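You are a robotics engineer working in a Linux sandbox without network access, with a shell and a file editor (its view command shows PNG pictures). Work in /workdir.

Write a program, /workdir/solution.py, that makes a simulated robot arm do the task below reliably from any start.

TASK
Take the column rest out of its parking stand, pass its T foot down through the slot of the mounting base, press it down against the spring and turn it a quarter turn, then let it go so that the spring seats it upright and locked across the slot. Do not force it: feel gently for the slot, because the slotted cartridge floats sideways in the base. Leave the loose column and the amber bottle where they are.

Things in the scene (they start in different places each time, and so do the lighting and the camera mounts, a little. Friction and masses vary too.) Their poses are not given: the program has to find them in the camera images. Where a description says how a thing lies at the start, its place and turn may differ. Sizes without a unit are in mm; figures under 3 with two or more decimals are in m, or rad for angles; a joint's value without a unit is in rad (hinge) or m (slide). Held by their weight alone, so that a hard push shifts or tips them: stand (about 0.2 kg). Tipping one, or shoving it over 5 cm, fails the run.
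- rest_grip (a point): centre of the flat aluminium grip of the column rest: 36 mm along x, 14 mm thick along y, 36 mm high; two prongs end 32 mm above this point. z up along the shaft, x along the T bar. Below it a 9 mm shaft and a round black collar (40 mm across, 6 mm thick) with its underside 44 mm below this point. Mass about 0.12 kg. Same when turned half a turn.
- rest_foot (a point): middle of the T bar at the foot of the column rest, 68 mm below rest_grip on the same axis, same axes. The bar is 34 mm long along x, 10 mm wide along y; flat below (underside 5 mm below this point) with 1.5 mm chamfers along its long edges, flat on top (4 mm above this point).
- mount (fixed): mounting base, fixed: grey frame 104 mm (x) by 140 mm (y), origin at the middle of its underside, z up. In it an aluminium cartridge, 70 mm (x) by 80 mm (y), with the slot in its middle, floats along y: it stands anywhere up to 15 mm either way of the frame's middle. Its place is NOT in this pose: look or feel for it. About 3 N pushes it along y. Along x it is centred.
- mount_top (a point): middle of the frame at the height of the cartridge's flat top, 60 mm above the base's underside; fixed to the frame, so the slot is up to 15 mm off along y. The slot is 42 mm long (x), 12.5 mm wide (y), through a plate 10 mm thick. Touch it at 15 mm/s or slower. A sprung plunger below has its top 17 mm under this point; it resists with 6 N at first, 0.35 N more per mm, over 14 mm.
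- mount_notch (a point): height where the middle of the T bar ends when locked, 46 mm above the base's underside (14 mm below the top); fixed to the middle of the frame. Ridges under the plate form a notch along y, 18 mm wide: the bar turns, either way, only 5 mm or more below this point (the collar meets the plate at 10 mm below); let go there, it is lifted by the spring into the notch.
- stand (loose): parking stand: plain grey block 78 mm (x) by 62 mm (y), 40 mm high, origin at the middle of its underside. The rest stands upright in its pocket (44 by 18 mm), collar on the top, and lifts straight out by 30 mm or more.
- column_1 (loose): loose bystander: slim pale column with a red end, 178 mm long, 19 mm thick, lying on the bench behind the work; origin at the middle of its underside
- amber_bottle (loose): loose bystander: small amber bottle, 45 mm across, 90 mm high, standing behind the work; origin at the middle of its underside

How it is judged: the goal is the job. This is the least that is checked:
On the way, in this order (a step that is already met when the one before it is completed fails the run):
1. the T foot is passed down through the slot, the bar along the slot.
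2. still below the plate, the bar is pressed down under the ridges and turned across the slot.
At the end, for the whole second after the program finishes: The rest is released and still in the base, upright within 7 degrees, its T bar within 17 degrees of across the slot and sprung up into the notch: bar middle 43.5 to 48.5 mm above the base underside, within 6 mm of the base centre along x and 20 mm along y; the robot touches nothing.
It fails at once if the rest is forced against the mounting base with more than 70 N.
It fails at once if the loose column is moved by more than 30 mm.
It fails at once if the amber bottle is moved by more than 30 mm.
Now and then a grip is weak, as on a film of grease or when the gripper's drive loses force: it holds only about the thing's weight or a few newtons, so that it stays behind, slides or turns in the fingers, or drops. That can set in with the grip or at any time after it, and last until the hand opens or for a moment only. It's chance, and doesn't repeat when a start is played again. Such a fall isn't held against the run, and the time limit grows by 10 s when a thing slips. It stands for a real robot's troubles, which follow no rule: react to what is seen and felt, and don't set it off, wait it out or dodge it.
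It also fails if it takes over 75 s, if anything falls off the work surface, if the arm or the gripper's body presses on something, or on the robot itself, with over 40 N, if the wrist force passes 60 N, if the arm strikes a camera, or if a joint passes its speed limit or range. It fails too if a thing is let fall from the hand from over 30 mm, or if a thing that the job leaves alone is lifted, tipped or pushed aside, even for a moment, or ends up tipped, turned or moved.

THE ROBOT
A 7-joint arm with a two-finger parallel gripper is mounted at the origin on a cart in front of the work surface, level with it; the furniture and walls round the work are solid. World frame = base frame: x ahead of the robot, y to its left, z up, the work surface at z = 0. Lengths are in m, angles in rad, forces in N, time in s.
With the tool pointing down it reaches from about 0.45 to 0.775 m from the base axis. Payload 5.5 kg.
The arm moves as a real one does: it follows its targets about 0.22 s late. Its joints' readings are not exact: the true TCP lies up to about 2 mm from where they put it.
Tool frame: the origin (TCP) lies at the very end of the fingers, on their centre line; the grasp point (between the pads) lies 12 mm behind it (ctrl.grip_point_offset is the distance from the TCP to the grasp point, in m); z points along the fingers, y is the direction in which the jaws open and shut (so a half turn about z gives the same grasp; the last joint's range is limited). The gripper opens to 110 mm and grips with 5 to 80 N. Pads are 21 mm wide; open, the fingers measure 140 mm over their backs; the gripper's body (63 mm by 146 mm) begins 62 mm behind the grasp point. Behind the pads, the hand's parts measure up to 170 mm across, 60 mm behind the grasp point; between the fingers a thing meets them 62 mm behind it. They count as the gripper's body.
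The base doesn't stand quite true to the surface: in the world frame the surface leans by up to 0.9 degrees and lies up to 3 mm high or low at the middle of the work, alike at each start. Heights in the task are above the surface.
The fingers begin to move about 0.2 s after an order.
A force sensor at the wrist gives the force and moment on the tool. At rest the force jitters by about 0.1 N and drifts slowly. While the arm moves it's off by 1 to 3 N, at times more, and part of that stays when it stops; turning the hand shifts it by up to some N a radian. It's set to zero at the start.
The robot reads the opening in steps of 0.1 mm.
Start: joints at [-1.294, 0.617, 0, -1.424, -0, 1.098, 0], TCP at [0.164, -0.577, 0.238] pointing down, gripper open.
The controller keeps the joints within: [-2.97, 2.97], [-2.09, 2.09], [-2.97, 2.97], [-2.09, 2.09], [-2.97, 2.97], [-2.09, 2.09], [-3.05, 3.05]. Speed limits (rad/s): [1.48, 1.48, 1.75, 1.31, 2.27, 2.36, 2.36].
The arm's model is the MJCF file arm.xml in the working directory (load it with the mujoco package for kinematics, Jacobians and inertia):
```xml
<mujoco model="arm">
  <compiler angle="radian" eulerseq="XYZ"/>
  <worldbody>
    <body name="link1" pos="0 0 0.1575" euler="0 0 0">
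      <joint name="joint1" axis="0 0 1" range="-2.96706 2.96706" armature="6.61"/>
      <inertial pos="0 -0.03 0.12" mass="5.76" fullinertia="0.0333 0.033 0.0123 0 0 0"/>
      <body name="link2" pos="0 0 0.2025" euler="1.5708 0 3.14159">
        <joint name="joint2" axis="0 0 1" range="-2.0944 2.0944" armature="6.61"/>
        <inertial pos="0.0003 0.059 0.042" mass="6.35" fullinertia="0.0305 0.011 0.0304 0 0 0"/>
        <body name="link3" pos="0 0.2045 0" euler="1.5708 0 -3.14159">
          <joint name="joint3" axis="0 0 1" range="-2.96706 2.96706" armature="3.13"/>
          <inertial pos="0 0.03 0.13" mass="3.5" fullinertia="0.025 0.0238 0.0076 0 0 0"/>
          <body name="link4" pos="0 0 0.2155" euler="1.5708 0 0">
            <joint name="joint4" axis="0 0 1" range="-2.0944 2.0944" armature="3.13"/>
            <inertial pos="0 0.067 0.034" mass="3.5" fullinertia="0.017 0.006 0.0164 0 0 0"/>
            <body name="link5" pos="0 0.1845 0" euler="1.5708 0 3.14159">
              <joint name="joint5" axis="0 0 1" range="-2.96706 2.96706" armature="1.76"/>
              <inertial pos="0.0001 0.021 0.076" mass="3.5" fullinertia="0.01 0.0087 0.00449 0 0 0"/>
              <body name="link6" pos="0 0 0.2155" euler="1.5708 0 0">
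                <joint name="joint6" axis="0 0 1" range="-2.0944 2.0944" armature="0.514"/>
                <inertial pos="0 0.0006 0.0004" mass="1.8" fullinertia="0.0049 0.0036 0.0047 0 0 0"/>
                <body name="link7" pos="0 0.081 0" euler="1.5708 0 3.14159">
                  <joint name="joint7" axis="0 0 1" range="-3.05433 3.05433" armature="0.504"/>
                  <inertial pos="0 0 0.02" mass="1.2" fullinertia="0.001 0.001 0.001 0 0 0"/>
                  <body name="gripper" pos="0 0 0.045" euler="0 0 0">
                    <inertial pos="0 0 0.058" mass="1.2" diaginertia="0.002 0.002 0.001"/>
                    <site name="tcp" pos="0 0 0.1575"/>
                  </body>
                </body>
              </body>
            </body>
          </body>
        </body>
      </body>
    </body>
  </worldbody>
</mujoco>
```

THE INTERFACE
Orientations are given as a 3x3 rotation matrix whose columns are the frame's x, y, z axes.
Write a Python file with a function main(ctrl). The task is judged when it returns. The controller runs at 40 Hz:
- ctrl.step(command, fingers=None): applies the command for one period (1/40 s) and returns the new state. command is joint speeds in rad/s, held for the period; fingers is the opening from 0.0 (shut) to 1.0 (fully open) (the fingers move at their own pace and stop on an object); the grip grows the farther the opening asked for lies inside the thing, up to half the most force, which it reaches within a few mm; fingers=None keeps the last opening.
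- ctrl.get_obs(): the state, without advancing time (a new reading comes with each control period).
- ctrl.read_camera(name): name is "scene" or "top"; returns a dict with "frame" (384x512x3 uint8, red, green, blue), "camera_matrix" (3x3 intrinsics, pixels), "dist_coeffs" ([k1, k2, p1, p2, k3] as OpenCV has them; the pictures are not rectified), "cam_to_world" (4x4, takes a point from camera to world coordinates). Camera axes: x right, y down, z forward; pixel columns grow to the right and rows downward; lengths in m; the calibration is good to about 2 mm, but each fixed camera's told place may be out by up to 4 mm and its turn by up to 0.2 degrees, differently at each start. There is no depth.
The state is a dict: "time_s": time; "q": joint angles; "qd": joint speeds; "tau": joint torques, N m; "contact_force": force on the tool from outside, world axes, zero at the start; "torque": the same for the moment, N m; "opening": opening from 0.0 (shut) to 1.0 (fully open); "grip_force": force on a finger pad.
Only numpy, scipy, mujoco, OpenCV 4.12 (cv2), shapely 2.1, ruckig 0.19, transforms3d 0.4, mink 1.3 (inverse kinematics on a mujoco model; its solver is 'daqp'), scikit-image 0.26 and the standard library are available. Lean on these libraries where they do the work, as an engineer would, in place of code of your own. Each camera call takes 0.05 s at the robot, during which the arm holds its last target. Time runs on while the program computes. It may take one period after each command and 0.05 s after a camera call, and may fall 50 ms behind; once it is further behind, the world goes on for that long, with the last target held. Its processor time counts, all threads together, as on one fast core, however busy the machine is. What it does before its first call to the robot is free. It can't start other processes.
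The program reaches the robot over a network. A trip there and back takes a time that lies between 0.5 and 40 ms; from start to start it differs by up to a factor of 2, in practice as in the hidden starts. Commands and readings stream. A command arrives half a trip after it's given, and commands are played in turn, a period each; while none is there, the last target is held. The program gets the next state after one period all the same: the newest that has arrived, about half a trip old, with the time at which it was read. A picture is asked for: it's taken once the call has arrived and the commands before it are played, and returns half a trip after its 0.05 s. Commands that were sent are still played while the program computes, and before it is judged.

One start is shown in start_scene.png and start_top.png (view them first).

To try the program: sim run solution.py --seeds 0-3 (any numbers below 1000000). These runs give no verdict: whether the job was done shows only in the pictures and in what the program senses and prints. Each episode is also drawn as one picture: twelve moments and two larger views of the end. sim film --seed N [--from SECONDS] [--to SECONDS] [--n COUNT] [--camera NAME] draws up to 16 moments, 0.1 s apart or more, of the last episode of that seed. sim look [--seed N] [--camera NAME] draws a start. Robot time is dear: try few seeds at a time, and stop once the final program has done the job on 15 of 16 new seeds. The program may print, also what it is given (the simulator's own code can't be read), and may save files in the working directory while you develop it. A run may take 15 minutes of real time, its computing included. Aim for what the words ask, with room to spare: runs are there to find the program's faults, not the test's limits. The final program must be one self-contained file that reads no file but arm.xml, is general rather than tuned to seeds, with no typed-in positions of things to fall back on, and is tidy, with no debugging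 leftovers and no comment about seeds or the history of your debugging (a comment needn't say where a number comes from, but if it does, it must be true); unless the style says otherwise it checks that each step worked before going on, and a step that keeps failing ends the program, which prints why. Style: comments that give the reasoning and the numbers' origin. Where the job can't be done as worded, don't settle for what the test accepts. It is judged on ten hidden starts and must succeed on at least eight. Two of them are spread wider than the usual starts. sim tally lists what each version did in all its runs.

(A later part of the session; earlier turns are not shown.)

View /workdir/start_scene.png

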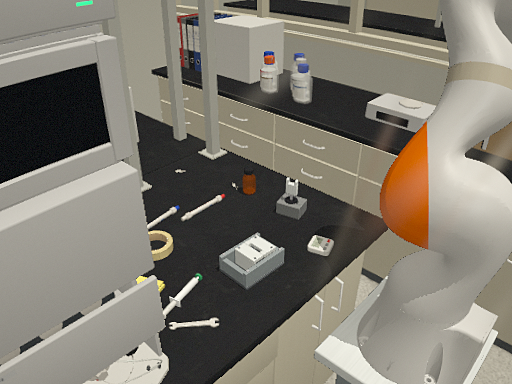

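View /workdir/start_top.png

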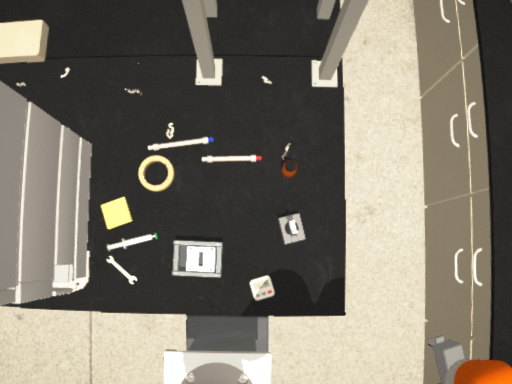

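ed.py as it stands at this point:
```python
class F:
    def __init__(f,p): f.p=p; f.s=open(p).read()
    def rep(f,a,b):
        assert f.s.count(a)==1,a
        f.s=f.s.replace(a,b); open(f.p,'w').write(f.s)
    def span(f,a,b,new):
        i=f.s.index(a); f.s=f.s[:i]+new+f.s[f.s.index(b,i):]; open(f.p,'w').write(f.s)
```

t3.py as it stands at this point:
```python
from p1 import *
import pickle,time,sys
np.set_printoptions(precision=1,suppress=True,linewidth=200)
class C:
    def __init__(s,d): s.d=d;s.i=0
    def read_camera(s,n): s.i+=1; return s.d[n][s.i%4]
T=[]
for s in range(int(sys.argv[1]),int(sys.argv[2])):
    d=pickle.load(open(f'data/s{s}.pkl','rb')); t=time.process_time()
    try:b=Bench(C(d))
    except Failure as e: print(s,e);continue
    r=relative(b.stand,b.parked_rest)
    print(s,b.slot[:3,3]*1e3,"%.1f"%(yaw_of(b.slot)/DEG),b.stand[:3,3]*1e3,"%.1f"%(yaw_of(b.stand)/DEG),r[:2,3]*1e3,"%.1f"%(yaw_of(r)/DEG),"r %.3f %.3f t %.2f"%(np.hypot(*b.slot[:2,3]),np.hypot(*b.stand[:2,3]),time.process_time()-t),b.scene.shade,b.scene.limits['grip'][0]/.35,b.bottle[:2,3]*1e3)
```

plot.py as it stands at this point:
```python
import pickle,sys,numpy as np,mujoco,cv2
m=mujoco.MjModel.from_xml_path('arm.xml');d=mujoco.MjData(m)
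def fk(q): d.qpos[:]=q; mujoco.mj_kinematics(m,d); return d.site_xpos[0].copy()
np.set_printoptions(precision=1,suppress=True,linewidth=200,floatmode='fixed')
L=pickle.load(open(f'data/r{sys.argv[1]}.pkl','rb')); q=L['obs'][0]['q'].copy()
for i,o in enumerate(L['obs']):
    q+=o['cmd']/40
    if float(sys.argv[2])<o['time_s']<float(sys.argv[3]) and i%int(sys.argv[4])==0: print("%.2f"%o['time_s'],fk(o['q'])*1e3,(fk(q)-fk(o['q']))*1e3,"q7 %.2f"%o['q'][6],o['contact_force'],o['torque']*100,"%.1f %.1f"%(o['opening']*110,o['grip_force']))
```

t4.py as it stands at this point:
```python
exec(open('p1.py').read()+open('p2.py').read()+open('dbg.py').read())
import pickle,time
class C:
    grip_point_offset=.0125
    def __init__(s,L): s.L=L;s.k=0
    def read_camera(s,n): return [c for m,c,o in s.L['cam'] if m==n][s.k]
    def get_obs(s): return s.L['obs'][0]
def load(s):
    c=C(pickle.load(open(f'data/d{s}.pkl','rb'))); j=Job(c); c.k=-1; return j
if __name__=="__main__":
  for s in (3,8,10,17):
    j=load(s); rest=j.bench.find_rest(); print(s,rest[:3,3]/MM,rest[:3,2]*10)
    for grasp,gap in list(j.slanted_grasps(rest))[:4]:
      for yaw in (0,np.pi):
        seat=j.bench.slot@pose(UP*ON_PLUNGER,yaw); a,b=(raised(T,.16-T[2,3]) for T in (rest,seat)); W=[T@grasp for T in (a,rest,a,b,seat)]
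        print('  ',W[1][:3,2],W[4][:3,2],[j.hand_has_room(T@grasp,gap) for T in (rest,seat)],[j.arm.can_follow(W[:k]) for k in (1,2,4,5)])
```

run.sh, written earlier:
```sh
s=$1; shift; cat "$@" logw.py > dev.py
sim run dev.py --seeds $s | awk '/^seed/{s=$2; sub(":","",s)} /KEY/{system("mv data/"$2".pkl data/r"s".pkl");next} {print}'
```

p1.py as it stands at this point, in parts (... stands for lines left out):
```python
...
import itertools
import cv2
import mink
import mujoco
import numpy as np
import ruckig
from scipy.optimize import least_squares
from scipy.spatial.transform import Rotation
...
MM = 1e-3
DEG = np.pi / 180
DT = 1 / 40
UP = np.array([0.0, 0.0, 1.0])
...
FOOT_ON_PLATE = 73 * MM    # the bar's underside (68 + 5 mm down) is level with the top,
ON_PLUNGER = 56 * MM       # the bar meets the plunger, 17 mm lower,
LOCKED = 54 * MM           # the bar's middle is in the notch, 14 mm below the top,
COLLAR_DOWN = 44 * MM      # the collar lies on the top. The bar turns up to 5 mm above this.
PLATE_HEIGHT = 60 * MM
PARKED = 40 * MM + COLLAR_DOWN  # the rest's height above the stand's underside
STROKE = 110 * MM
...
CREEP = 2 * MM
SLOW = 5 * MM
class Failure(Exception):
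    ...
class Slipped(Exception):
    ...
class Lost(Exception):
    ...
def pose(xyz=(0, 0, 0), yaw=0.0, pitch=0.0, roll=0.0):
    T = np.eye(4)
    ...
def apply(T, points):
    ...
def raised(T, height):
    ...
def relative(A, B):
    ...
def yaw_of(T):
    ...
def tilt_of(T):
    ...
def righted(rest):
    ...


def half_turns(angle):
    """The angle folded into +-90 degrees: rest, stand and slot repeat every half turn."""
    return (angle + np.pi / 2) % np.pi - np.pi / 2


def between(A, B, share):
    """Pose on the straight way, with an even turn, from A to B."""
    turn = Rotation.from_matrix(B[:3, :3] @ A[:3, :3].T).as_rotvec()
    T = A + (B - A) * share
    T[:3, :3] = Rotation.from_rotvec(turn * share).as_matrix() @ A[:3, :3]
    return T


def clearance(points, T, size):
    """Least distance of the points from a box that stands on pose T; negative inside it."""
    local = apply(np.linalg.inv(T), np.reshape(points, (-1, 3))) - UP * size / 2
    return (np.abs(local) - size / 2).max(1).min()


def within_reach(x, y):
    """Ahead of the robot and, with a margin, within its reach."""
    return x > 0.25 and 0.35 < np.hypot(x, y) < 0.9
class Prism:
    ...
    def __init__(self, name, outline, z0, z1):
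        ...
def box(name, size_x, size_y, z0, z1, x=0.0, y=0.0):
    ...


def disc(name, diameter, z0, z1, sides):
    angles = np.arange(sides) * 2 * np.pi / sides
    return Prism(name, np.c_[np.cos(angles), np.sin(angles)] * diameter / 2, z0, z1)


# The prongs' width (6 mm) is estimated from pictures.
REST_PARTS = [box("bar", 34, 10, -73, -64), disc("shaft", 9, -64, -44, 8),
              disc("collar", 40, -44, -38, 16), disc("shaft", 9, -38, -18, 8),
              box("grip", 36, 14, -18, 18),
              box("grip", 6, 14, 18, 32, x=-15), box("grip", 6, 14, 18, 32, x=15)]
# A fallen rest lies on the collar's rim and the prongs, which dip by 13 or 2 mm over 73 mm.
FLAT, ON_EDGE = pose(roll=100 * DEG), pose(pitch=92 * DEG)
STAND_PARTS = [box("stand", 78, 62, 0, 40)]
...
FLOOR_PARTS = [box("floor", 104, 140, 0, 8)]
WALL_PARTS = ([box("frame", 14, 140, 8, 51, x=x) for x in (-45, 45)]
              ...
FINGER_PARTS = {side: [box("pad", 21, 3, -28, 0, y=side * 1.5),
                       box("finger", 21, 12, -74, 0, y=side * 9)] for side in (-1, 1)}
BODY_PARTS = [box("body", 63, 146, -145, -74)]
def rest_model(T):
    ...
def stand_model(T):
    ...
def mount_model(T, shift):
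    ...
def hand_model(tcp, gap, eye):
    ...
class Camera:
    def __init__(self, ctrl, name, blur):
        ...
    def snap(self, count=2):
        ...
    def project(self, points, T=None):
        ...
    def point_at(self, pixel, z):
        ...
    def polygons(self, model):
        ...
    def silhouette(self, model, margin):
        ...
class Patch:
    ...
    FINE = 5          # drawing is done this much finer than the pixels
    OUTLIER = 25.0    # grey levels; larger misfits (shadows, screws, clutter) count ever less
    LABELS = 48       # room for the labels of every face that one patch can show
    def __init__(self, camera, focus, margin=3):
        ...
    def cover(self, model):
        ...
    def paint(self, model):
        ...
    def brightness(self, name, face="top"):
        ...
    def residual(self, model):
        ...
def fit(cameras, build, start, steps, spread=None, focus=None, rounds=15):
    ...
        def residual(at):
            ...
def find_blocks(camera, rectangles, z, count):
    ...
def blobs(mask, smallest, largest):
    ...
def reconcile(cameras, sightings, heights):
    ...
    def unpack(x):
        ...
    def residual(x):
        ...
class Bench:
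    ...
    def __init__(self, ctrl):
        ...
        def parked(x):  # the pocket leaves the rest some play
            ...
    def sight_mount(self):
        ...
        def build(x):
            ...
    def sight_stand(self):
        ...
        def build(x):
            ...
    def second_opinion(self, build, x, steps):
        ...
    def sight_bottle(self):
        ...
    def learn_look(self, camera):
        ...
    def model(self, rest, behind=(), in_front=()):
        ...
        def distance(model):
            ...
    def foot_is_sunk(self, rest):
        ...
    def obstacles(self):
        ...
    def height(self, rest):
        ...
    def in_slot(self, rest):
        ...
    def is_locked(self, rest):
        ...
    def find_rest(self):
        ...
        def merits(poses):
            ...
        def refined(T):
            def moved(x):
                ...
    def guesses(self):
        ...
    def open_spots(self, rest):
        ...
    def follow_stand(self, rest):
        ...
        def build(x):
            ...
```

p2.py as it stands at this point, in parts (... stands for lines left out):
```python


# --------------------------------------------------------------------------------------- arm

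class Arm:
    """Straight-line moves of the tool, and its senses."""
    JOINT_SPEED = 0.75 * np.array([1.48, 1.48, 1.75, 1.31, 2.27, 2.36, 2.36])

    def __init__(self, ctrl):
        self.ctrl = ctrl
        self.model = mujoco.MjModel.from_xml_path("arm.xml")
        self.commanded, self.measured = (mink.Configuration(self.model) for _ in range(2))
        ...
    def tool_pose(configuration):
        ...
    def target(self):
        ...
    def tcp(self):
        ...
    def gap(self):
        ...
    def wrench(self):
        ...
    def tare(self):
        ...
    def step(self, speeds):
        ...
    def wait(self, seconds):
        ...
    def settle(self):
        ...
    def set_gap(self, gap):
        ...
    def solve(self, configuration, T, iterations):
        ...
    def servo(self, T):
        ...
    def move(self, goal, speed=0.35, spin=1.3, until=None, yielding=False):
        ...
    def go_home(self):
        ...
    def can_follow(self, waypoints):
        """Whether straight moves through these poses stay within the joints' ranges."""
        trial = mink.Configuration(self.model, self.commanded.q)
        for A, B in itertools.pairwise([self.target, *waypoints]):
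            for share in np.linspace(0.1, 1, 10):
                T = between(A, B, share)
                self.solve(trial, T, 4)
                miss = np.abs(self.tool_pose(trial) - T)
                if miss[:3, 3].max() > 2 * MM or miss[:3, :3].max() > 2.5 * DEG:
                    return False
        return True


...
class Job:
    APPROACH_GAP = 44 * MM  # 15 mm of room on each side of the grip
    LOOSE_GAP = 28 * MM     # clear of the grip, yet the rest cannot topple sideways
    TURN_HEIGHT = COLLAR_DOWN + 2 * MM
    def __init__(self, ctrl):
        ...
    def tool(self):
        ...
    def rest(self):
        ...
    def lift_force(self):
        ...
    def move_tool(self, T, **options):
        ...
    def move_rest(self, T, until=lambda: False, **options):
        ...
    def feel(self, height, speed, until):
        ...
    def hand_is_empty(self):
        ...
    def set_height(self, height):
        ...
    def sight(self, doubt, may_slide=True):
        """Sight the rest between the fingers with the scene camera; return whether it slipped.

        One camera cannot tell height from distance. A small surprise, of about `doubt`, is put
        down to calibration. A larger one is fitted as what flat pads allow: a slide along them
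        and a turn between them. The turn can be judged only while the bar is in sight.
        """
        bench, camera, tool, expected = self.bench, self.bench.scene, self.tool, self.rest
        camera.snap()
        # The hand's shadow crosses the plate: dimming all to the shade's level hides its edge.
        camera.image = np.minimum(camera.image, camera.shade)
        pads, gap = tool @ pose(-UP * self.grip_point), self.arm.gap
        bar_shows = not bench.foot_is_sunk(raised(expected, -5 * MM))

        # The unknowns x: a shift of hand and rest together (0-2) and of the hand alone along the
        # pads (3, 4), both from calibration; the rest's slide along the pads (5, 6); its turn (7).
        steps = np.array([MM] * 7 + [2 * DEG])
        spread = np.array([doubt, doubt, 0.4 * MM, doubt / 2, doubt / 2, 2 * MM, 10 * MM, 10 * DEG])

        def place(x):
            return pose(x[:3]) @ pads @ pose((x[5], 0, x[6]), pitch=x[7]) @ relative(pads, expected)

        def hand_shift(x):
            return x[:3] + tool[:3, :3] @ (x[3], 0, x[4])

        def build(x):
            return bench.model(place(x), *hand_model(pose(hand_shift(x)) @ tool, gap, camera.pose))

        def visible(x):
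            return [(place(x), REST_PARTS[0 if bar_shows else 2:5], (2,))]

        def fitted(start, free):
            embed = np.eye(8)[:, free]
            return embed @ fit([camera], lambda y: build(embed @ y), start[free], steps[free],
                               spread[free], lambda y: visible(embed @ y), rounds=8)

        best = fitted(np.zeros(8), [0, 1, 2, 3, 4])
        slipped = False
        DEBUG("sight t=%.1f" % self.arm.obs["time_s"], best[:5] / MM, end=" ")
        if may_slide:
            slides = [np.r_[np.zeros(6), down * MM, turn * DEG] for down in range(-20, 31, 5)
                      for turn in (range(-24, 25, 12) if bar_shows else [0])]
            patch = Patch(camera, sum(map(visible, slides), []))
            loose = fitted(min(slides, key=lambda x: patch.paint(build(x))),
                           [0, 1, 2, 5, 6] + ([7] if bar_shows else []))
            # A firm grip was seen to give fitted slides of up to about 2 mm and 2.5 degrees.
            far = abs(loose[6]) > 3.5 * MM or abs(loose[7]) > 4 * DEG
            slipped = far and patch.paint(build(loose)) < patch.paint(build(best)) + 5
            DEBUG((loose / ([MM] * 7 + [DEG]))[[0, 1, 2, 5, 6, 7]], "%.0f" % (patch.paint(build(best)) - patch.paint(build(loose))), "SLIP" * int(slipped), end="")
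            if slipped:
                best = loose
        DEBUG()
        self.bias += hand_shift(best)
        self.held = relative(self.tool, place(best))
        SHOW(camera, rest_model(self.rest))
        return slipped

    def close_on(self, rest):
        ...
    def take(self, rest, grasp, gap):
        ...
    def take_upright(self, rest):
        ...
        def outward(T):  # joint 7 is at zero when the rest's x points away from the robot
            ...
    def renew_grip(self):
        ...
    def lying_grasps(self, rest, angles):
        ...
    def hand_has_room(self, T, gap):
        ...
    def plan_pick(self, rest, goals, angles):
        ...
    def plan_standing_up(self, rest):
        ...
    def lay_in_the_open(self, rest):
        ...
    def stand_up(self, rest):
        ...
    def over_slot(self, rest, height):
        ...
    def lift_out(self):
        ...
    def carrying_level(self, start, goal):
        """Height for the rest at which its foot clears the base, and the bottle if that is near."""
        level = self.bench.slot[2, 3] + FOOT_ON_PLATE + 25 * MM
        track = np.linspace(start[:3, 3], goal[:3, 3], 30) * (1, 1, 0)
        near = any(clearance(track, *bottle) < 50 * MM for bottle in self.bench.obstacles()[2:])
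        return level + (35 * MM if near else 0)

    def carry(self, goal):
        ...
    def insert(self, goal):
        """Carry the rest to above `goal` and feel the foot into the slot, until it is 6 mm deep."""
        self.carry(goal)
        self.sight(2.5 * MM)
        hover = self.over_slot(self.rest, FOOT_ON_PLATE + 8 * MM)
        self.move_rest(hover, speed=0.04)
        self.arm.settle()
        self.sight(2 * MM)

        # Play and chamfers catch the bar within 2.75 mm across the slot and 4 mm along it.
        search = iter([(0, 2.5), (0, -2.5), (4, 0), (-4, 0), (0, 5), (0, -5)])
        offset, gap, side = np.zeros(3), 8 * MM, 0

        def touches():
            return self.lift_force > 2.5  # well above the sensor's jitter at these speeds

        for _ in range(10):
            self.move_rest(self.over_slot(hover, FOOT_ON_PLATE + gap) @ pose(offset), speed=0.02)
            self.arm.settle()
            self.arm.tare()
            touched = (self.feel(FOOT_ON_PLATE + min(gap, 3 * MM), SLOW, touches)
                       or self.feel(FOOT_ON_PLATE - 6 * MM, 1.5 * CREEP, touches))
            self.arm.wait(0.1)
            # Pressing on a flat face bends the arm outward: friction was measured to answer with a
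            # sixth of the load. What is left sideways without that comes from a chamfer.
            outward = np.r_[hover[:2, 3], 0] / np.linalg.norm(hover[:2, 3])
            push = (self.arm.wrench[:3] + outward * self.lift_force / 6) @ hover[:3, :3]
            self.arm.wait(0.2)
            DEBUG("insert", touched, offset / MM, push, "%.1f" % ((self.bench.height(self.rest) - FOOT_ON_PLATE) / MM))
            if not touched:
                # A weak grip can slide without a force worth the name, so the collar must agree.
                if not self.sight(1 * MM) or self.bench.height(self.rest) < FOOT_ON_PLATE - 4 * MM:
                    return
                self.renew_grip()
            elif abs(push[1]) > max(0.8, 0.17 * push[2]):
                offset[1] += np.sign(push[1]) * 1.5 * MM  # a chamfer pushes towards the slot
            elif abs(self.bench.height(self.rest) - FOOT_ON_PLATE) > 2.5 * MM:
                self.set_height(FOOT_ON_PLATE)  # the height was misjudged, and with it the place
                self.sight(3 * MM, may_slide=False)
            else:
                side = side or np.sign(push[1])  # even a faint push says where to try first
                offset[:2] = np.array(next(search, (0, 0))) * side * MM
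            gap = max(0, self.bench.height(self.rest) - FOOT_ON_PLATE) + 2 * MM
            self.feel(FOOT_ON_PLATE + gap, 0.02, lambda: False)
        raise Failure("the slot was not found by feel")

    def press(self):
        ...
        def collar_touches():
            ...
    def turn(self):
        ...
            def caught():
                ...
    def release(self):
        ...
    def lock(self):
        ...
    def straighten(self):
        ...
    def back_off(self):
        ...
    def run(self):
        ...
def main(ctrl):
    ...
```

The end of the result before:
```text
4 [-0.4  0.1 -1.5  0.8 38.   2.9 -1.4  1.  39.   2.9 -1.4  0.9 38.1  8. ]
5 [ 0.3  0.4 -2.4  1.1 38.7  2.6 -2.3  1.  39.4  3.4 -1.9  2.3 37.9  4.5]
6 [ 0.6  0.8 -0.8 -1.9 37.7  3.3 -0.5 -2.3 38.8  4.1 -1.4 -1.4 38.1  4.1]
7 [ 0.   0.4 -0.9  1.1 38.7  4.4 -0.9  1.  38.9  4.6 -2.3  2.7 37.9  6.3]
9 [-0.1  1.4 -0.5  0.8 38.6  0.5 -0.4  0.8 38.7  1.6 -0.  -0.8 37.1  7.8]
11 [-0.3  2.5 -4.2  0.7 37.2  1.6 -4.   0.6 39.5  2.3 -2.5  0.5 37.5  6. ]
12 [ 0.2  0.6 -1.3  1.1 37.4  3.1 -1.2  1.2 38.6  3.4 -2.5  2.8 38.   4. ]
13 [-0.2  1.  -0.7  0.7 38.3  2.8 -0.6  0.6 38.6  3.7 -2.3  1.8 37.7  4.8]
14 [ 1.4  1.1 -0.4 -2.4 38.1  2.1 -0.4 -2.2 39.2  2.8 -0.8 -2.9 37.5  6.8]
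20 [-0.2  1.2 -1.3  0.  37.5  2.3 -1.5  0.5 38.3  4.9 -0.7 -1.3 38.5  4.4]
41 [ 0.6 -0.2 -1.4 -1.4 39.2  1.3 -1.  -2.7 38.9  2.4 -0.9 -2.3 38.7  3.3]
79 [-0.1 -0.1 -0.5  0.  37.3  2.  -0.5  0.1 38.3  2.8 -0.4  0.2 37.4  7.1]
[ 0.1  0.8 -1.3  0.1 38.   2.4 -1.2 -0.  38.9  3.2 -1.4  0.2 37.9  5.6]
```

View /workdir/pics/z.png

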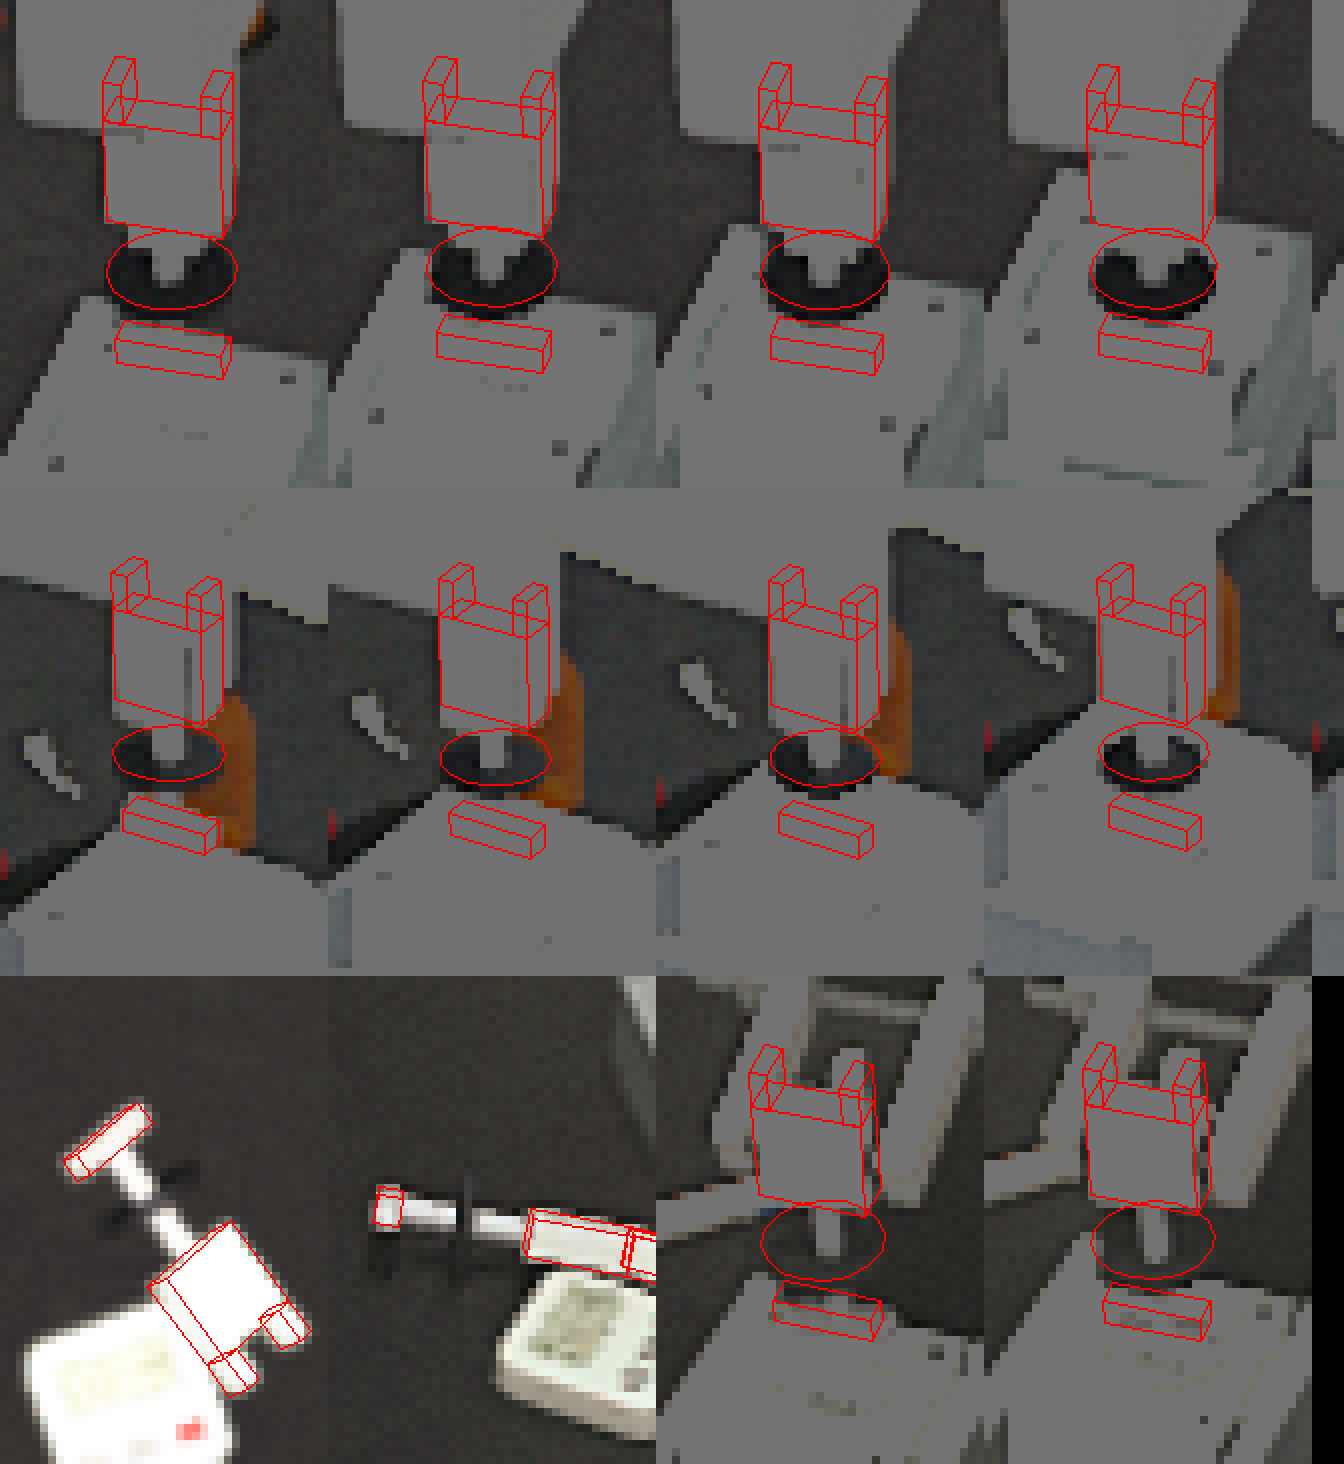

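```bash
cd /workdir; python - <<'E'
from ed import F
f=F('p1.py')
f.span("# The prongs' width",'              box("grip", 36','''# Bright bleeds into dark in the pictures, so the black collar is drawn as small as fits to them
# showed it and the bar a little large. The prongs' width (6 mm) is estimated from pictures.
REST_PARTS = [box("bar", 35, 11, -73, -63.5), disc("shaft", 9, -63.5, -42.5, 8),
              disc("collar", 38, -42.5, -39.5, 16), disc("shaft", 9, -39.5, -18, 8),
''')
f.span("def between","    return T\n\n\ndef clearance",'''def between(A, B, share):
    """Pose on the way from A to B: an arc round the robot, as a chord could pass inside its reach."""
    turn = Rotation.from_matrix(B[:3, :3] @ A[:3, :3].T).as_rotvec()
    T = A + (B - A) * share
    T[:3, :3] = Rotation.from_rotvec(turn * share).as_matrix() @ A[:3, :3]
    radius_a, radius_b, radius = (np.hypot(*P[:2, 3]) for P in (A, B, T))
    T[:2, 3] *= (radius_a + (radius_b - radius_a) * share) / radius
''')
f=F('p2.py')
f.rep("Straight-line moves of the tool, and its senses.","The tool's moves and senses.")
f.rep("Whether straight moves","Whether moves")
f.rep("track = np.linspace(start[:3, 3], goal[:3, 3], 30) * (1, 1, 0)","track = [between(start, goal, s)[:3, 3] * (1, 1, 0) for s in np.linspace(0, 1, 15)]")
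f.rep("        camera.image = np.minimum(camera.image, camera.shade)\n","""        camera.image = np.minimum(camera.image, camera.shade)
        cameras = [camera]
        if tool[2, 2] > -0.7:  # a hand slanted by over 45 degrees leaves the view from above free
            bench.top.snap()
            cameras.append(bench.top)
""")
f.rep("embed @ fit([camera],","embed @ fit(cameras,")
f.span("            patch = Patch(camera, sum(map(visible","            # A firm grip",'''            patches = [Patch(c, sum(map(visible, slides), [])) for c in cameras]

            def misfit(x):
                return sum(patch.paint(build(x)) for patch in patches)

            loose = fitted(min(slides, key=misfit), [0, 1, 2, 5, 6] + ([7] if bar_shows else []))
''')
f.rep("far and patch.paint(build(loose)) < patch.paint(build(best)) + 5","far and misfit(loose) < misfit(best) - 8")
f.rep("(patch.paint(build(best)) - patch.paint(build(loose)))","(misfit(best) - misfit(loose))")
f.rep("up to about 2 mm and 2.5 degrees","up to about 3 mm and 4 degrees")
f.rep("abs(loose[7]) > 4 * DEG","abs(loose[7]) > 4.5 * DEG")
f.span("        # Play and chamfers","    def press",'''        # The slot is 2.5 mm wider than the bar and 8 mm longer, so these steps (mm) cannot miss it.
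        search = [(0, 0), (0, 2), (0, -2), (0, 4), (0, -4), (0, 6), (0, -6), (5, 0), (-5, 0),
                  (5, 2), (-5, 2), (5, -2), (-5, -2), (0, 8), (0, -8)]
        gap, side = 8 * MM, 0

        def touches():
            return self.lift_force > 2.5  # well above the sensor's jitter at these speeds

        for _ in range(len(search)):
            offset = np.array([*search[0], 0]) * side * MM
            self.move_rest(self.over_slot(hover, FOOT_ON_PLATE + gap) @ pose(offset), speed=0.02)
            self.arm.wait(0.3)
            self.arm.tare()
            touched = (self.feel(FOOT_ON_PLATE + min(gap, 3 * MM), SLOW, touches)
                       or self.feel(FOOT_ON_PLATE - 6 * MM, 1.5 * CREEP, touches))
            self.arm.wait(0.1)
            # Pressing on a flat face bends the arm outward: friction was measured to answer with a
            # sixth of the load. What is left sideways without that comes from a chamfer.
            outward = np.r_[hover[:2, 3], 0] / np.linalg.norm(hover[:2, 3])
            push = (self.arm.wrench[:3] + outward * self.lift_force / 6) @ hover[:3, :3]
            DEBUG("insert", touched, offset / MM, push, "%.1f" % ((self.bench.height(self.rest) - FOOT_ON_PLATE) / MM))
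            if not touched:
                # A weak grip can slide without a force worth the name, so the collar must agree.
                self.arm.wait(0.2)
                if not self.sight(1 * MM) or self.bench.height(self.rest) < FOOT_ON_PLATE - 4 * MM:
                    return
                self.renew_grip()
            elif abs(self.bench.height(self.rest) - FOOT_ON_PLATE) > 3.5 * MM:
                self.set_height(FOOT_ON_PLATE)  # the height was misjudged, and with it the place
                self.sight(3 * MM, may_slide=False)
                search[0] = (0, 0)
            else:
                side = side or np.sign(push[1])  # a chamfer pushes towards the slot: try there first
                search.pop(0)
            gap = max(0, self.bench.height(self.rest) - FOOT_ON_PLATE) + 2 * MM
            self.feel(FOOT_ON_PLATE + gap, 0.02, lambda: False)
        raise Failure("the slot was not found by feel")

''')
E
sh run.sh 58,41,6 p1.py p2.py dbg.py | grep -v "drawn"; sh run.sh 8,10 p1.py p2.py dbg.py drop.py | grep -v "^    turn"; OPENBLAS_NUM_THREADS=1 python t3.py 0 80 > survey.txt; grep -c " t " survey.txt; cut -c1-70 survey.txt | awk '{printf "%s\n",$0}' | sed 's/\[[^]]*\]//g' | awk '{printf "%s:%s/%s ",$1,$2,$3}'
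```

```text
seed 58: stopped at 11.27 s: the force at the wrist passed 60 N (11.27 s, 1.72 s of it while the program computed)
  peaks (forces smoothed over 0.04 s; joint_speed as a share of its limit): {'wrist_N': 62.51, 'joint_speed': 0.56}
  printed:
    sight t=5.7 [-0.9 -0.5  0.  -0.1 -1.2] 
    sight t=6.8 [-0.2  0.1 -0.   0.   0.1] [-0.4  0.5 -0.   1.6 29.6  0. ] -1 
    sight t=9.8 [ 1.8 -4.8  0.2 -1.  -0.7] [  0.8  -2.2   0.1   0.8 -12.4  15.5] 68 SLIP
seed 41: ran (41.58 s, 3.82 s of it while the program computed)
  peaks (forces smoothed over 0.04 s; joint_speed as a share of its limit): {'wrist_N': 20.17, 'joint_speed': 0.6}
  printed:
    sight t=6.3 [ 1.3 -2.   0.1 -0.1 -0.7] 
    sight t=7.3 [ 0.1 -0.1  0.   0.  -0. ] [ 0.  -0.   0.  -0.  -0.1  0. ] -0 
    sight t=10.3 [-0.9  2.1 -0.   1.8 -0.6] [-1.1 -0.6 -0.  -1.9  1.9 -1.4] 10 
    sight t=11.9 [ 0.6  0.2  0.   1.3 -0.3] [-0.5 -0.7  0.  -0.9  0.3 -1.5] -1 
    insert True [0. 0. 0.] [ 0.8 -2.6  3.4] -1.7
    insert False [-0. -2. -0.] [-0.1 -0.1 -0.5] -5.8
    sight t=19.7 [-0.1 -0.   0.1  0.2 -0.1] [-0.8 -0.4  0.  -0.9 -0.   0. ] -0 
    press True -0.7 [-3.6 -0.4 18.2 -0.1  0.7 -0. ]
    sight t=26.8 [-0.2  0.7 -0.   0.5 -0.7] [-0.2 -0.5  0.  -1.   1.   0. ] 0 
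    sight t=28.7 [ 0.  -0.5 -0.   0.2  0.2] 
    turn [-0.  -1.8 46.2] [-1.  -0.1  9.1  0.  -0.   0. ]
    sight t=30.4 [ 0.1 -0.4 -0.   0.   0.7] 
    turn [ 0.1 -1.8 46.1] [-1.1  0.4  8.9  0.   0.   0. ]
    sight t=32.2 [-0.5 -0.6  0.   0.8  0. ] 
    turn [-0.6 -1.6 46.2] [-2.   0.   9.2 -0.   0.2  0. ]
    release 9.019633351429919 [-2.4 -0.3  6.6 -0.2  0.3  0. ]
    find [1337. 1127.  925.  820.  761.] [1412.]
    found t=39.1 [ -0.4  -1.5 -13.9] [1.7 1. ]
    done: the rest is seen upright and locked across the slot
seed 6: ran (37.58 s, 3.35 s of it while the program computed)
  peaks (forces smoothed over 0.04 s; joint_speed as a share of its limit): {'wrist_N': 19.82, 'joint_speed': 0.62}
  printed:
    sight t=6.1 [ 0.6 -0.5  0.1 -0.1 -0.1] 
    sight t=7.1 [ 0.2  0.   0.1 -0.  -0. ] [ 0.1  0.1  0.  -0.2 -0.3  0. ] -0 
    sight t=9.9 [ 0.2 -0.6  0.1 -0.4 -0.7] [ 1.  -1.   0.1  0.4  0.4  0.1] -0 
    sight t=11.3 [ 0.1 -0.3  0.  -0.  -0. ] [ 0.1 -0.2  0.   0.1 -0.2  0.1] -1 
    insert False [0. 0. 0.] [ 0.1  0.2 -0.1] -5.7
    sight t=16.6 [-0.   0.2  0.  -0.1  0. ] [ 0.2  0.2 -0.   0.4 -0.1  0. ] -1 
    press True 0.5 [-2.7 -0.1 17.7 -0.   0.6  0. ]
    sight t=23.2 [ 0.2 -0.4  0.  -0.3 -0. ] [ 0.6 -0.6 -0.   0.3  0.1  0. ] -1 
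    sight t=25.1 [-0.2 -0.3 -0.   0.1  0. ] 
    turn [-0.  -0.7 46.2] [ 1.8  1.9  9.7  0.1  0.  -0.1]
    sight t=26.9 [-0.   0.1  0.1 -0.1 -0.3] 
    turn [ 0.2 -0.2 46.3] [ 4.2  2.3  9.2  0.1  0.  -0.1]
    sight t=28.6 [-0.2 -0.1 -0.   0.4  0.5] 
    turn [-0.1 -0.4 46.1] [ 6.   1.6  8.9  0.2  0.  -0.1]
    release 8.828765891274738 [ 5.6  1.3  7.5  0.1  0.1 -0.1]
    find [1082.  837.  764.  706.  691.] [1206.]
    found t=35.1 [ -1.5   0.3 -13.1] [1.8 0.3]
    done: the rest is seen upright and locked across the slot
3 run
seed 8: ran (16.24 s, 2.03 s of it while the program computed)
  peaks (forces smoothed over 0.04 s; joint_speed as a share of its limit): {'wrist_N': 2.41, 'joint_speed': 0.65}
  printed:
    sight t=5.7 [ 0.8 -0.7 -0.   0.2  0.5] 
    sight t=6.7 [ 0.1 -0.2  0.  -0.  -0. ] [ 0.1 -0.2  0.  -0.1  0.   0. ] -0 
    TEST drop: looking for it
    find [1645.  975.  839.  746.  658.] [2077.]
    found t=13.7 [-164.7 -200.6  -34.7] [-10.4 101. ]
    stopped: the fallen rest lies where the hand cannot pick it up and right it
seed 10: stopped at 75.00 s: out of time (75.0 s, 5.93 s of it while the program computed)
  peaks (forces smoothed over 0.04 s; joint_speed as a share of its limit): {'wrist_N': 9.72, 'joint_speed': 0.68}
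  printed:
    sight t=5.8 [ 0.8  1.9  0.   1.1 -0.3] 
    sight t=6.8 [-0.1 -0.2  0.   0.  -0. ] [-0.1 -0.2  0.  -0.1 -0.   0. ] -0 
    TEST drop: looking for it
    find [202.  60.  14. -51. -74.] [674.]
    found t=13.7 [ -31.2 -311.6  -42.7] [-75.   95.3]
    sight t=24.6 [-1.6  1.  -0.2 -1.  -0.4] [-1.5  0.2  0.1  1.   4.3  7.8] 24 SLIP
    sight t=26.7 [-1.3 -0.9  0.4 -0.9  0.6] [-1.3 -0.1  0.3 -2.4 -0.6  3.7] 10 
    insert False [0. 0. 0.] [ 0.1  0.2 -0.2] -5.8
    sight t=32.6 [ 0.1  0.   0.2 -0.2  0.1] [ 0.8  0.8  0.1 -2.2 -2.1  0. ] 21 
    the fingers closed on nothing: looking for it
    find [999. 863. 787. 674. 433.] [1753.]
    found t=46.2 [ 15.6 140.1 -32.8] [ 71.9 100.7]
    sight t=70.2 [ 0.5 -0.6  0.4  0.1  0.7] [ 0.6  0.1  0.  -0.7 -1.4 -1.5] 27 
    sight t=71.9 [0.  0.  0.3 0.1 0.1] [ 0.1  0.2  0.1 -0.4 -0.8 -1.7] 26 
seed 8 drawn, picture: /workdir/pics/film_118_8.png
seed 10 drawn, picture: /workdir/pics/film_118_10.png
2 run
80
0:-16.4/35.6 1:37.1/-4.1 2:-12.0/-2.6 3:16.3/28.9 4:-12.7/46.1 5:-1.0/-41.3 6:4.4/21.3 7:-4.1/34.4 8:27.8/-38.8 9:27.1/-23.2 10:-8.6/-7.9 11:-15.5/23.3 12:-7.2/51.3 13:-2.1/35.6 14:32.4/1.0 15:-14.6/1.6 16:2.9/-46.6 17:4.1/3.7 18:-12.4/-7.0 19:-13.7/-8.4 20:12.8/4.4 21:-12.1/41.7 22:20.1/-22.3 23:-10.8/4.4 24:11.9/4.8 25:3.6/-42.1 26:23.6/-1.3 27:1.5/-28.4 28:-15.2/-5.6 29:-1.9/-19.8 30:16.9/-27.7 31:10.0/51.0 32:0.6/-6.5 33:-2.6/-39.5 34:20.0/9.9 35:37.2/6.7 36:6.0/-26.0 37:23.0/-54.4 38:19.2/6.4 39:0.3/38.9 40:-13.9/-6.7 41:30.4/-4.3 42:22.8/-50.3 43:30.9/-9.0 44:38.4/11.1 45:29.2/-26.3 46:18.5/8.9 47:-11.2/25.1 48:22.5/12.6 49:18.3/19.2 50:38.7/-18.6 51:-4.4/-31.8 52:-16.7/-26.1 53:36.5/54.9 54:16.0/61.9 55:-4.2/-42.2 56:24.3/18.6 57:2.2/0.1 58:-5.2/-14.1 59:4.2/-0.7 60:39.6/26.8 61:23.3/-9.4 62:-1.1/22.8 63:11.8/16.8 64:1.0/-7.9 65:-4.2/-40.6 66:18.5/15.9 67:-0.5/-14.9 68:18.7/29.8 69:24.7/-46.5 70:37.9/16.0 71:19.1/15.1 72:-10.7/6.1 73:39.3/14.3 74:21.1/47.8 75:22.4/54.5 76:24.4/-25.9 77:1.8/-19.8 78:30.7/10.2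 79:-15.3/-4.7
```

```bash
cd /workdir; python plot.py 58 5 12 4; python - <<'E'
from t4 import *
rows=[]
for s,idx in ((58,[0,3,5,7]),(10,[7,9,11,13])):
    c=C(pickle.load(open(f'data/r{s}.pkl','rb'))); j=Job(c); S=[x for x in c.L['cam'] if x[0]=='scene']; row=[]
    for i in idx:
        j.arm.obs=S[idx[1] if i==idx[0] else i][2]; u=j.bench.scene.project(j.arm.tcp[:3,3]-UP*.02)[0].astype(int)
        row.append(cv2.resize(cv2.getRectSubPix(S[i][1]['frame'],(61,61),(int(u[0]),int(u[1]))),(410,410),interpolation=0))
    t=c.L['tiles'][:10]; rows+=[np.hstack(row),np.hstack(t+[t[0]*0]*(10-len(t)))]; print(j.bench.scene.limits)
cv2.imwrite('pics/z.png',np.vstack(rows)[...,::-1])
E
sim film --seed 10 --from 32.5 --to 40 --n 12
```

View /workdir/pics/z.png

```text
5.07 [ 371.4 -320.6   69.8] [ 0.0 -0.0 -0.3] q7 -0.51 [4.2 5.5 0.3] [-17.8  14.7   0.7] 44.0 0.0
5.17 [ 371.4 -320.6   69.7] [ 0.0 -0.0 -0.1] q7 -0.51 [4.5 5.7 0.2] [-16.2  12.6   0.7] 44.0 0.0
5.27 [ 371.4 -320.7   69.6] [ 0.0 -0.0 -0.0] q7 -0.51 [ 4.6  5.5 -0.0] [-17.0  12.9   0.7] 44.0 0.0
5.37 [ 371.4 -320.6   69.6] [ 0.0 -0.0 -0.0] q7 -0.51 [ 4.4  5.5 -0.0] [-17.7  15.6   0.6] 37.2 0.0
5.47 [ 371.4 -320.6   69.5] [ 0.0 -0.1  0.0] q7 -0.51 [ 2.8  6.2 -1.1] [-12.7  26.3   0.7] 13.9 39.0
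5.57 [ 371.4 -320.7   69.5] [ 0.0 -0.0  0.0] q7 -0.51 [ 4.2  5.3 -1.0] [-24.1  15.3  -0.1] 13.9 39.1
5.67 [ 371.4 -320.7   69.5] [ 0.0 -0.0  0.0] q7 -0.51 [ 4.6  5.3 -1.0] [-23.5  14.1   1.6] 13.9 39.1
6.01 [ 371.4 -320.7   69.5] [ 0.0 -0.0  0.2] q7 -0.51 [ 4.2  5.4 -1.2] [-23.4  15.3   0.2] 13.9 39.1
6.11 [ 371.4 -320.6   69.6] [ 0.0 -0.0  3.3] q7 -0.51 [ 4.4  5.5 -1.3] [-24.1  15.0  -0.2] 13.9 39.1
6.21 [ 371.4 -320.6   70.6] [ 0.0 -0.1  8.1] q7 -0.51 [ 4.3  5.7 -1.1] [-22.9  13.0   1.4] 13.9 39.1
6.31 [ 371.4 -320.6   73.7] [ 0.0 -0.0  7.8] q7 -0.51 [ 4.9  5.8 -0.7] [-20.3  14.4   0.5] 13.9 39.1
6.41 [ 371.4 -320.7   77.4] [-0.0  0.0  4.1] q7 -0.51 [ 4.5  5.7 -0.9] [-20.2  13.1  -0.2] 13.9 39.1
6.51 [ 371.4 -320.7   79.7] [-0.0  0.0  1.8] q7 -0.51 [ 4.6  5.2 -0.4] [-18.2  12.9   0.8] 13.9 39.1
6.61 [ 371.4 -320.7   80.8] [-0.0  0.0  0.7] q7 -0.51 [ 4.4  5.3 -0.6] [-19.0  11.0   1.0] 13.9 39.1
6.71 [ 371.4 -320.7   81.2] [0.0 0.0 0.3] q7 -0.51 [ 4.2  5.3 -0.7] [-20.1  12.2   1.3] 13.9 39.1
7.09 [ 371.4 -320.7   81.5] [ 0.0 -0.0  0.2] q7 -0.51 [ 4.3  5.2 -0.6] [-21.6  13.3   0.8] 13.9 39.1
7.19 [ 371.4 -320.6   81.6] [ 0.0 -0.0  3.6] q7 -0.51 [ 4.4  4.8 -1.0] [-21.8  15.4   1.4] 13.9 39.1
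7.29 [ 371.3 -320.6   82.6] [ 0.1 -0.0 13.4] q7 -0.51 [ 4.2  5.0 -1.8] [-24.0  14.2   0.9] 13.9 39.1
7.39 [ 371.3 -320.6   87.4] [ 0.1 -0.1 25.1] q7 -0.51 [ 3.9  5.5 -2.2] [-24.1  14.2   0.9] 13.9 39.1
7.49 [ 371.4 -320.6   97.4] [ 0.0 -0.0 30.8] q7 -0.51 [ 4.6  6.5 -1.7] [-18.1  13.4  -0.0] 13.9 39.1
7.59 [ 371.5 -320.8  110.9] [-0.1  0.1 26.6] q7 -0.51 [ 5.0  6.2 -0.2] [-18.1  12.2   1.3] 13.9 39.1
7.69 [ 371.6 -320.9  123.8] [-0.2  0.2 16.0] q7 -0.51 [4.6 5.2 0.7] [-17.9  13.8   0.7] 13.9 39.1
7.79 [ 371.6 -320.8  132.5] [-0.1  0.3  7.4] q7 -0.51 [5.2 5.2 1.3] [-17.4  13.9   1.2] 13.9 39.1
7.89 [ 371.5 -320.7  136.8] [1.3 2.8 3.1] q7 -0.51 [ 4.3  4.9 -0.1] [-18.8  13.3   0.6] 13.9 39.1
7.99 [ 371.9 -319.9  138.6] [ 5.5 10.3  1.3] q7 -0.51 [ 4.5  4.8 -0.4] [-22.3  16.1  -0.5] 13.9 39.1
8.09 [ 373.8 -316.3  139.3] [11.2 21.8  0.5] q7 -0.50 [ 3.5  4.5 -0.6] [-25.2  16.0   1.1] 13.9 39.1
8.19 [ 378.3 -307.8  139.6] [17.3 36.0  0.2] q7 -0.48 [ 4.9  4.1 -0.7] [-28.6  17.3  -0.4] 13.9 39.1
8.29 [ 385.6 -293.3  139.8] [22.1 51.6  0.1] q7 -0.46 [ 3.9  4.1 -2.1] [-30.7  15.6   0.1] 13.9 39.1
8.39 [ 395.7 -271.8  139.8] [23.3 63.8  0.0] q7 -0.42 [ 4.7  3.9 -1.2] [-28.9  14.5   0.0] 13.9 39.1
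8.49 [ 407.0 -244.2  139.8] [21.2 71.9  0.0] q7 -0.36 [ 5.6  5.1 -2.3] [-26.1  12.3   1.4] 13.9 39.1
8.59 [ 417.9 -212.5  139.8] [17.0 77.5  0.0] q7 -0.30 [ 5.1  2.5 -0.2] [-22.0  10.6  -0.9] 13.9 39.1
8.69 [ 427.2 -177.8  139.9] [11.4 81.1  0.0] q7 -0.24 [ 4.2  4.9 -0.7] [-23.7   9.4   0.1] 13.9 39.1
8.79 [ 434.2 -141.2  139.9] [ 4.9 83.0 -0.0] q7 -0.17 [ 5.9  5.6 -0.7] [-19.5   7.6  -1.5] 13.9 39.1
8.89 [ 438.3 -103.4  139.9] [-2.1 82.7 -0.0] q7 -0.09 [ 6.1  4.6 -1.3] [-18.2   7.4  -0.2] 13.9 39.1
8.99 [439.3 -65.4 139.9] [-8.1 76.3 -0.0] q7 -0.02 [6.1 6.4 0.9] [-16.2   5.6   1.7] 13.9 39.1
9.09 [437.2 -29.4 139.9] [-11.1  62.6  -0.0] q7 0.05 [5.1 7.1 1.2] [-9.7  9.1 -1.8] 13.9 39.1
9.19 [433.0   1.2 139.9] [-10.8  45.9  -0.0] q7 0.11 [ 5.8  8.4 -1.4] [-4.6 12.9 -1.8] 13.9 39.1
9.29 [428.3  24.3 139.9] [-7.9 28.8  0.0] q7 0.16 [ 4.7  7.1 -0.3] [-5.2 13.6 -1.1] 13.9 39.1
9.39 [424.4  39.6 139.9] [-4.3 14.3  0.0] q7 0.19 [ 4.0  7.7 -0.6] [-5.0 14.4 -0.7] 13.9 39.1
9.49 [422.0  47.8 139.9] [-1.9  6.1  0.0] q7 0.21 [ 4.5  7.1 -1.1] [-12.8  15.2  -0.6] 13.9 39.1
9.59 [420.9  51.4 139.8] [-0.8  2.5  0.0] q7 0.22 [ 4.5  6.7 -0.9] [-13.5  14.4  -1.1] 13.9 39.1
9.69 [420.4  52.9 139.8] [-0.3  1.0  0.0] q7 0.22 [ 4.7  6.5 -0.9] [-17.8  13.2   0.3] 13.9 39.1
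9.79 [420.2  53.5 139.8] [-0.1  0.4  0.0] q7 0.22 [ 4.9  6.4 -0.6] [-18.8  12.2  -0.9] 13.9 39.1
10.40 [420.1  53.9 139.8] [ 0.1  0.0 -0.4] q7 0.22 [ 5.1  6.3 -0.7] [-18.7  13.4  -0.4] 13.9 39.1
10.50 [420.2  53.9 139.7] [ 0.7  0.2 -2.9] q7 0.22 [ 5.0  6.1 -0.7] [-20.4  13.1  -1.1] 13.9 39.1
10.60 [420.4  54.0 138.7] [ 1.5  0.4 -5.7] q7 0.23 [ 6.0  6.7 -0.4] [-19.4  13.7  -0.7] 13.9 39.1
10.70 [421.0  54.0 136.4] [ 2.5  0.6 -7.1] q7 0.24 [4.4 5.8 0.0] [-18.5  19.5  -1.8] 13.9 39.1
10.80 [422.0  54.2 133.2] [ 3.1  0.8 -7.8] q7 0.25 [ 3.5  6.4 -0.7] [-18.2  20.7   0.1] 13.9 39.1
10.90 [423.4  54.5 129.7] [ 3.3  0.8 -8.2] q7 0.27 [ 4.2  6.0 -0.3] [-16.6  23.2  -1.2] 13.9 39.1
11.00 [424.9  54.8 126.0] [ 3.5  0.9 -8.3] q7 0.29 [ 5.1  6.7 -0.6] [-14.1  21.9  -2.4] 13.9 39.1
11.10 [426.4  55.1 122.3] [ 3.4  0.9 -8.2] q7 0.32 [ 5.1  6.3 -0.4] [-12.1  23.0  -2.0] 13.9 39.1
11.20 [429.3  55.7 119.2] [ 1.4  0.5 -7.2] q7 0.34 [12.8  8.8 44.5] [  36.9 -114.6   -3.1] 13.7 39.9
{'grip': (np.float32(79.04131), 280), 'shaft': (np.float32(79.04131), 280), 'bar': (np.float32(79.04131), 280), 'background': (-25, 25), 'collar': (0, np.float32(90.75277))}
{'grip': (np.float32(79.60709), 280), 'shaft': (np.float32(79.60709), 280), 'bar': (np.float32(79.60709), 280), 'background': (-25, 25), 'collar': (0, np.float32(53.828384))}
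picture: /workdir/pics/part_1_10.png
```

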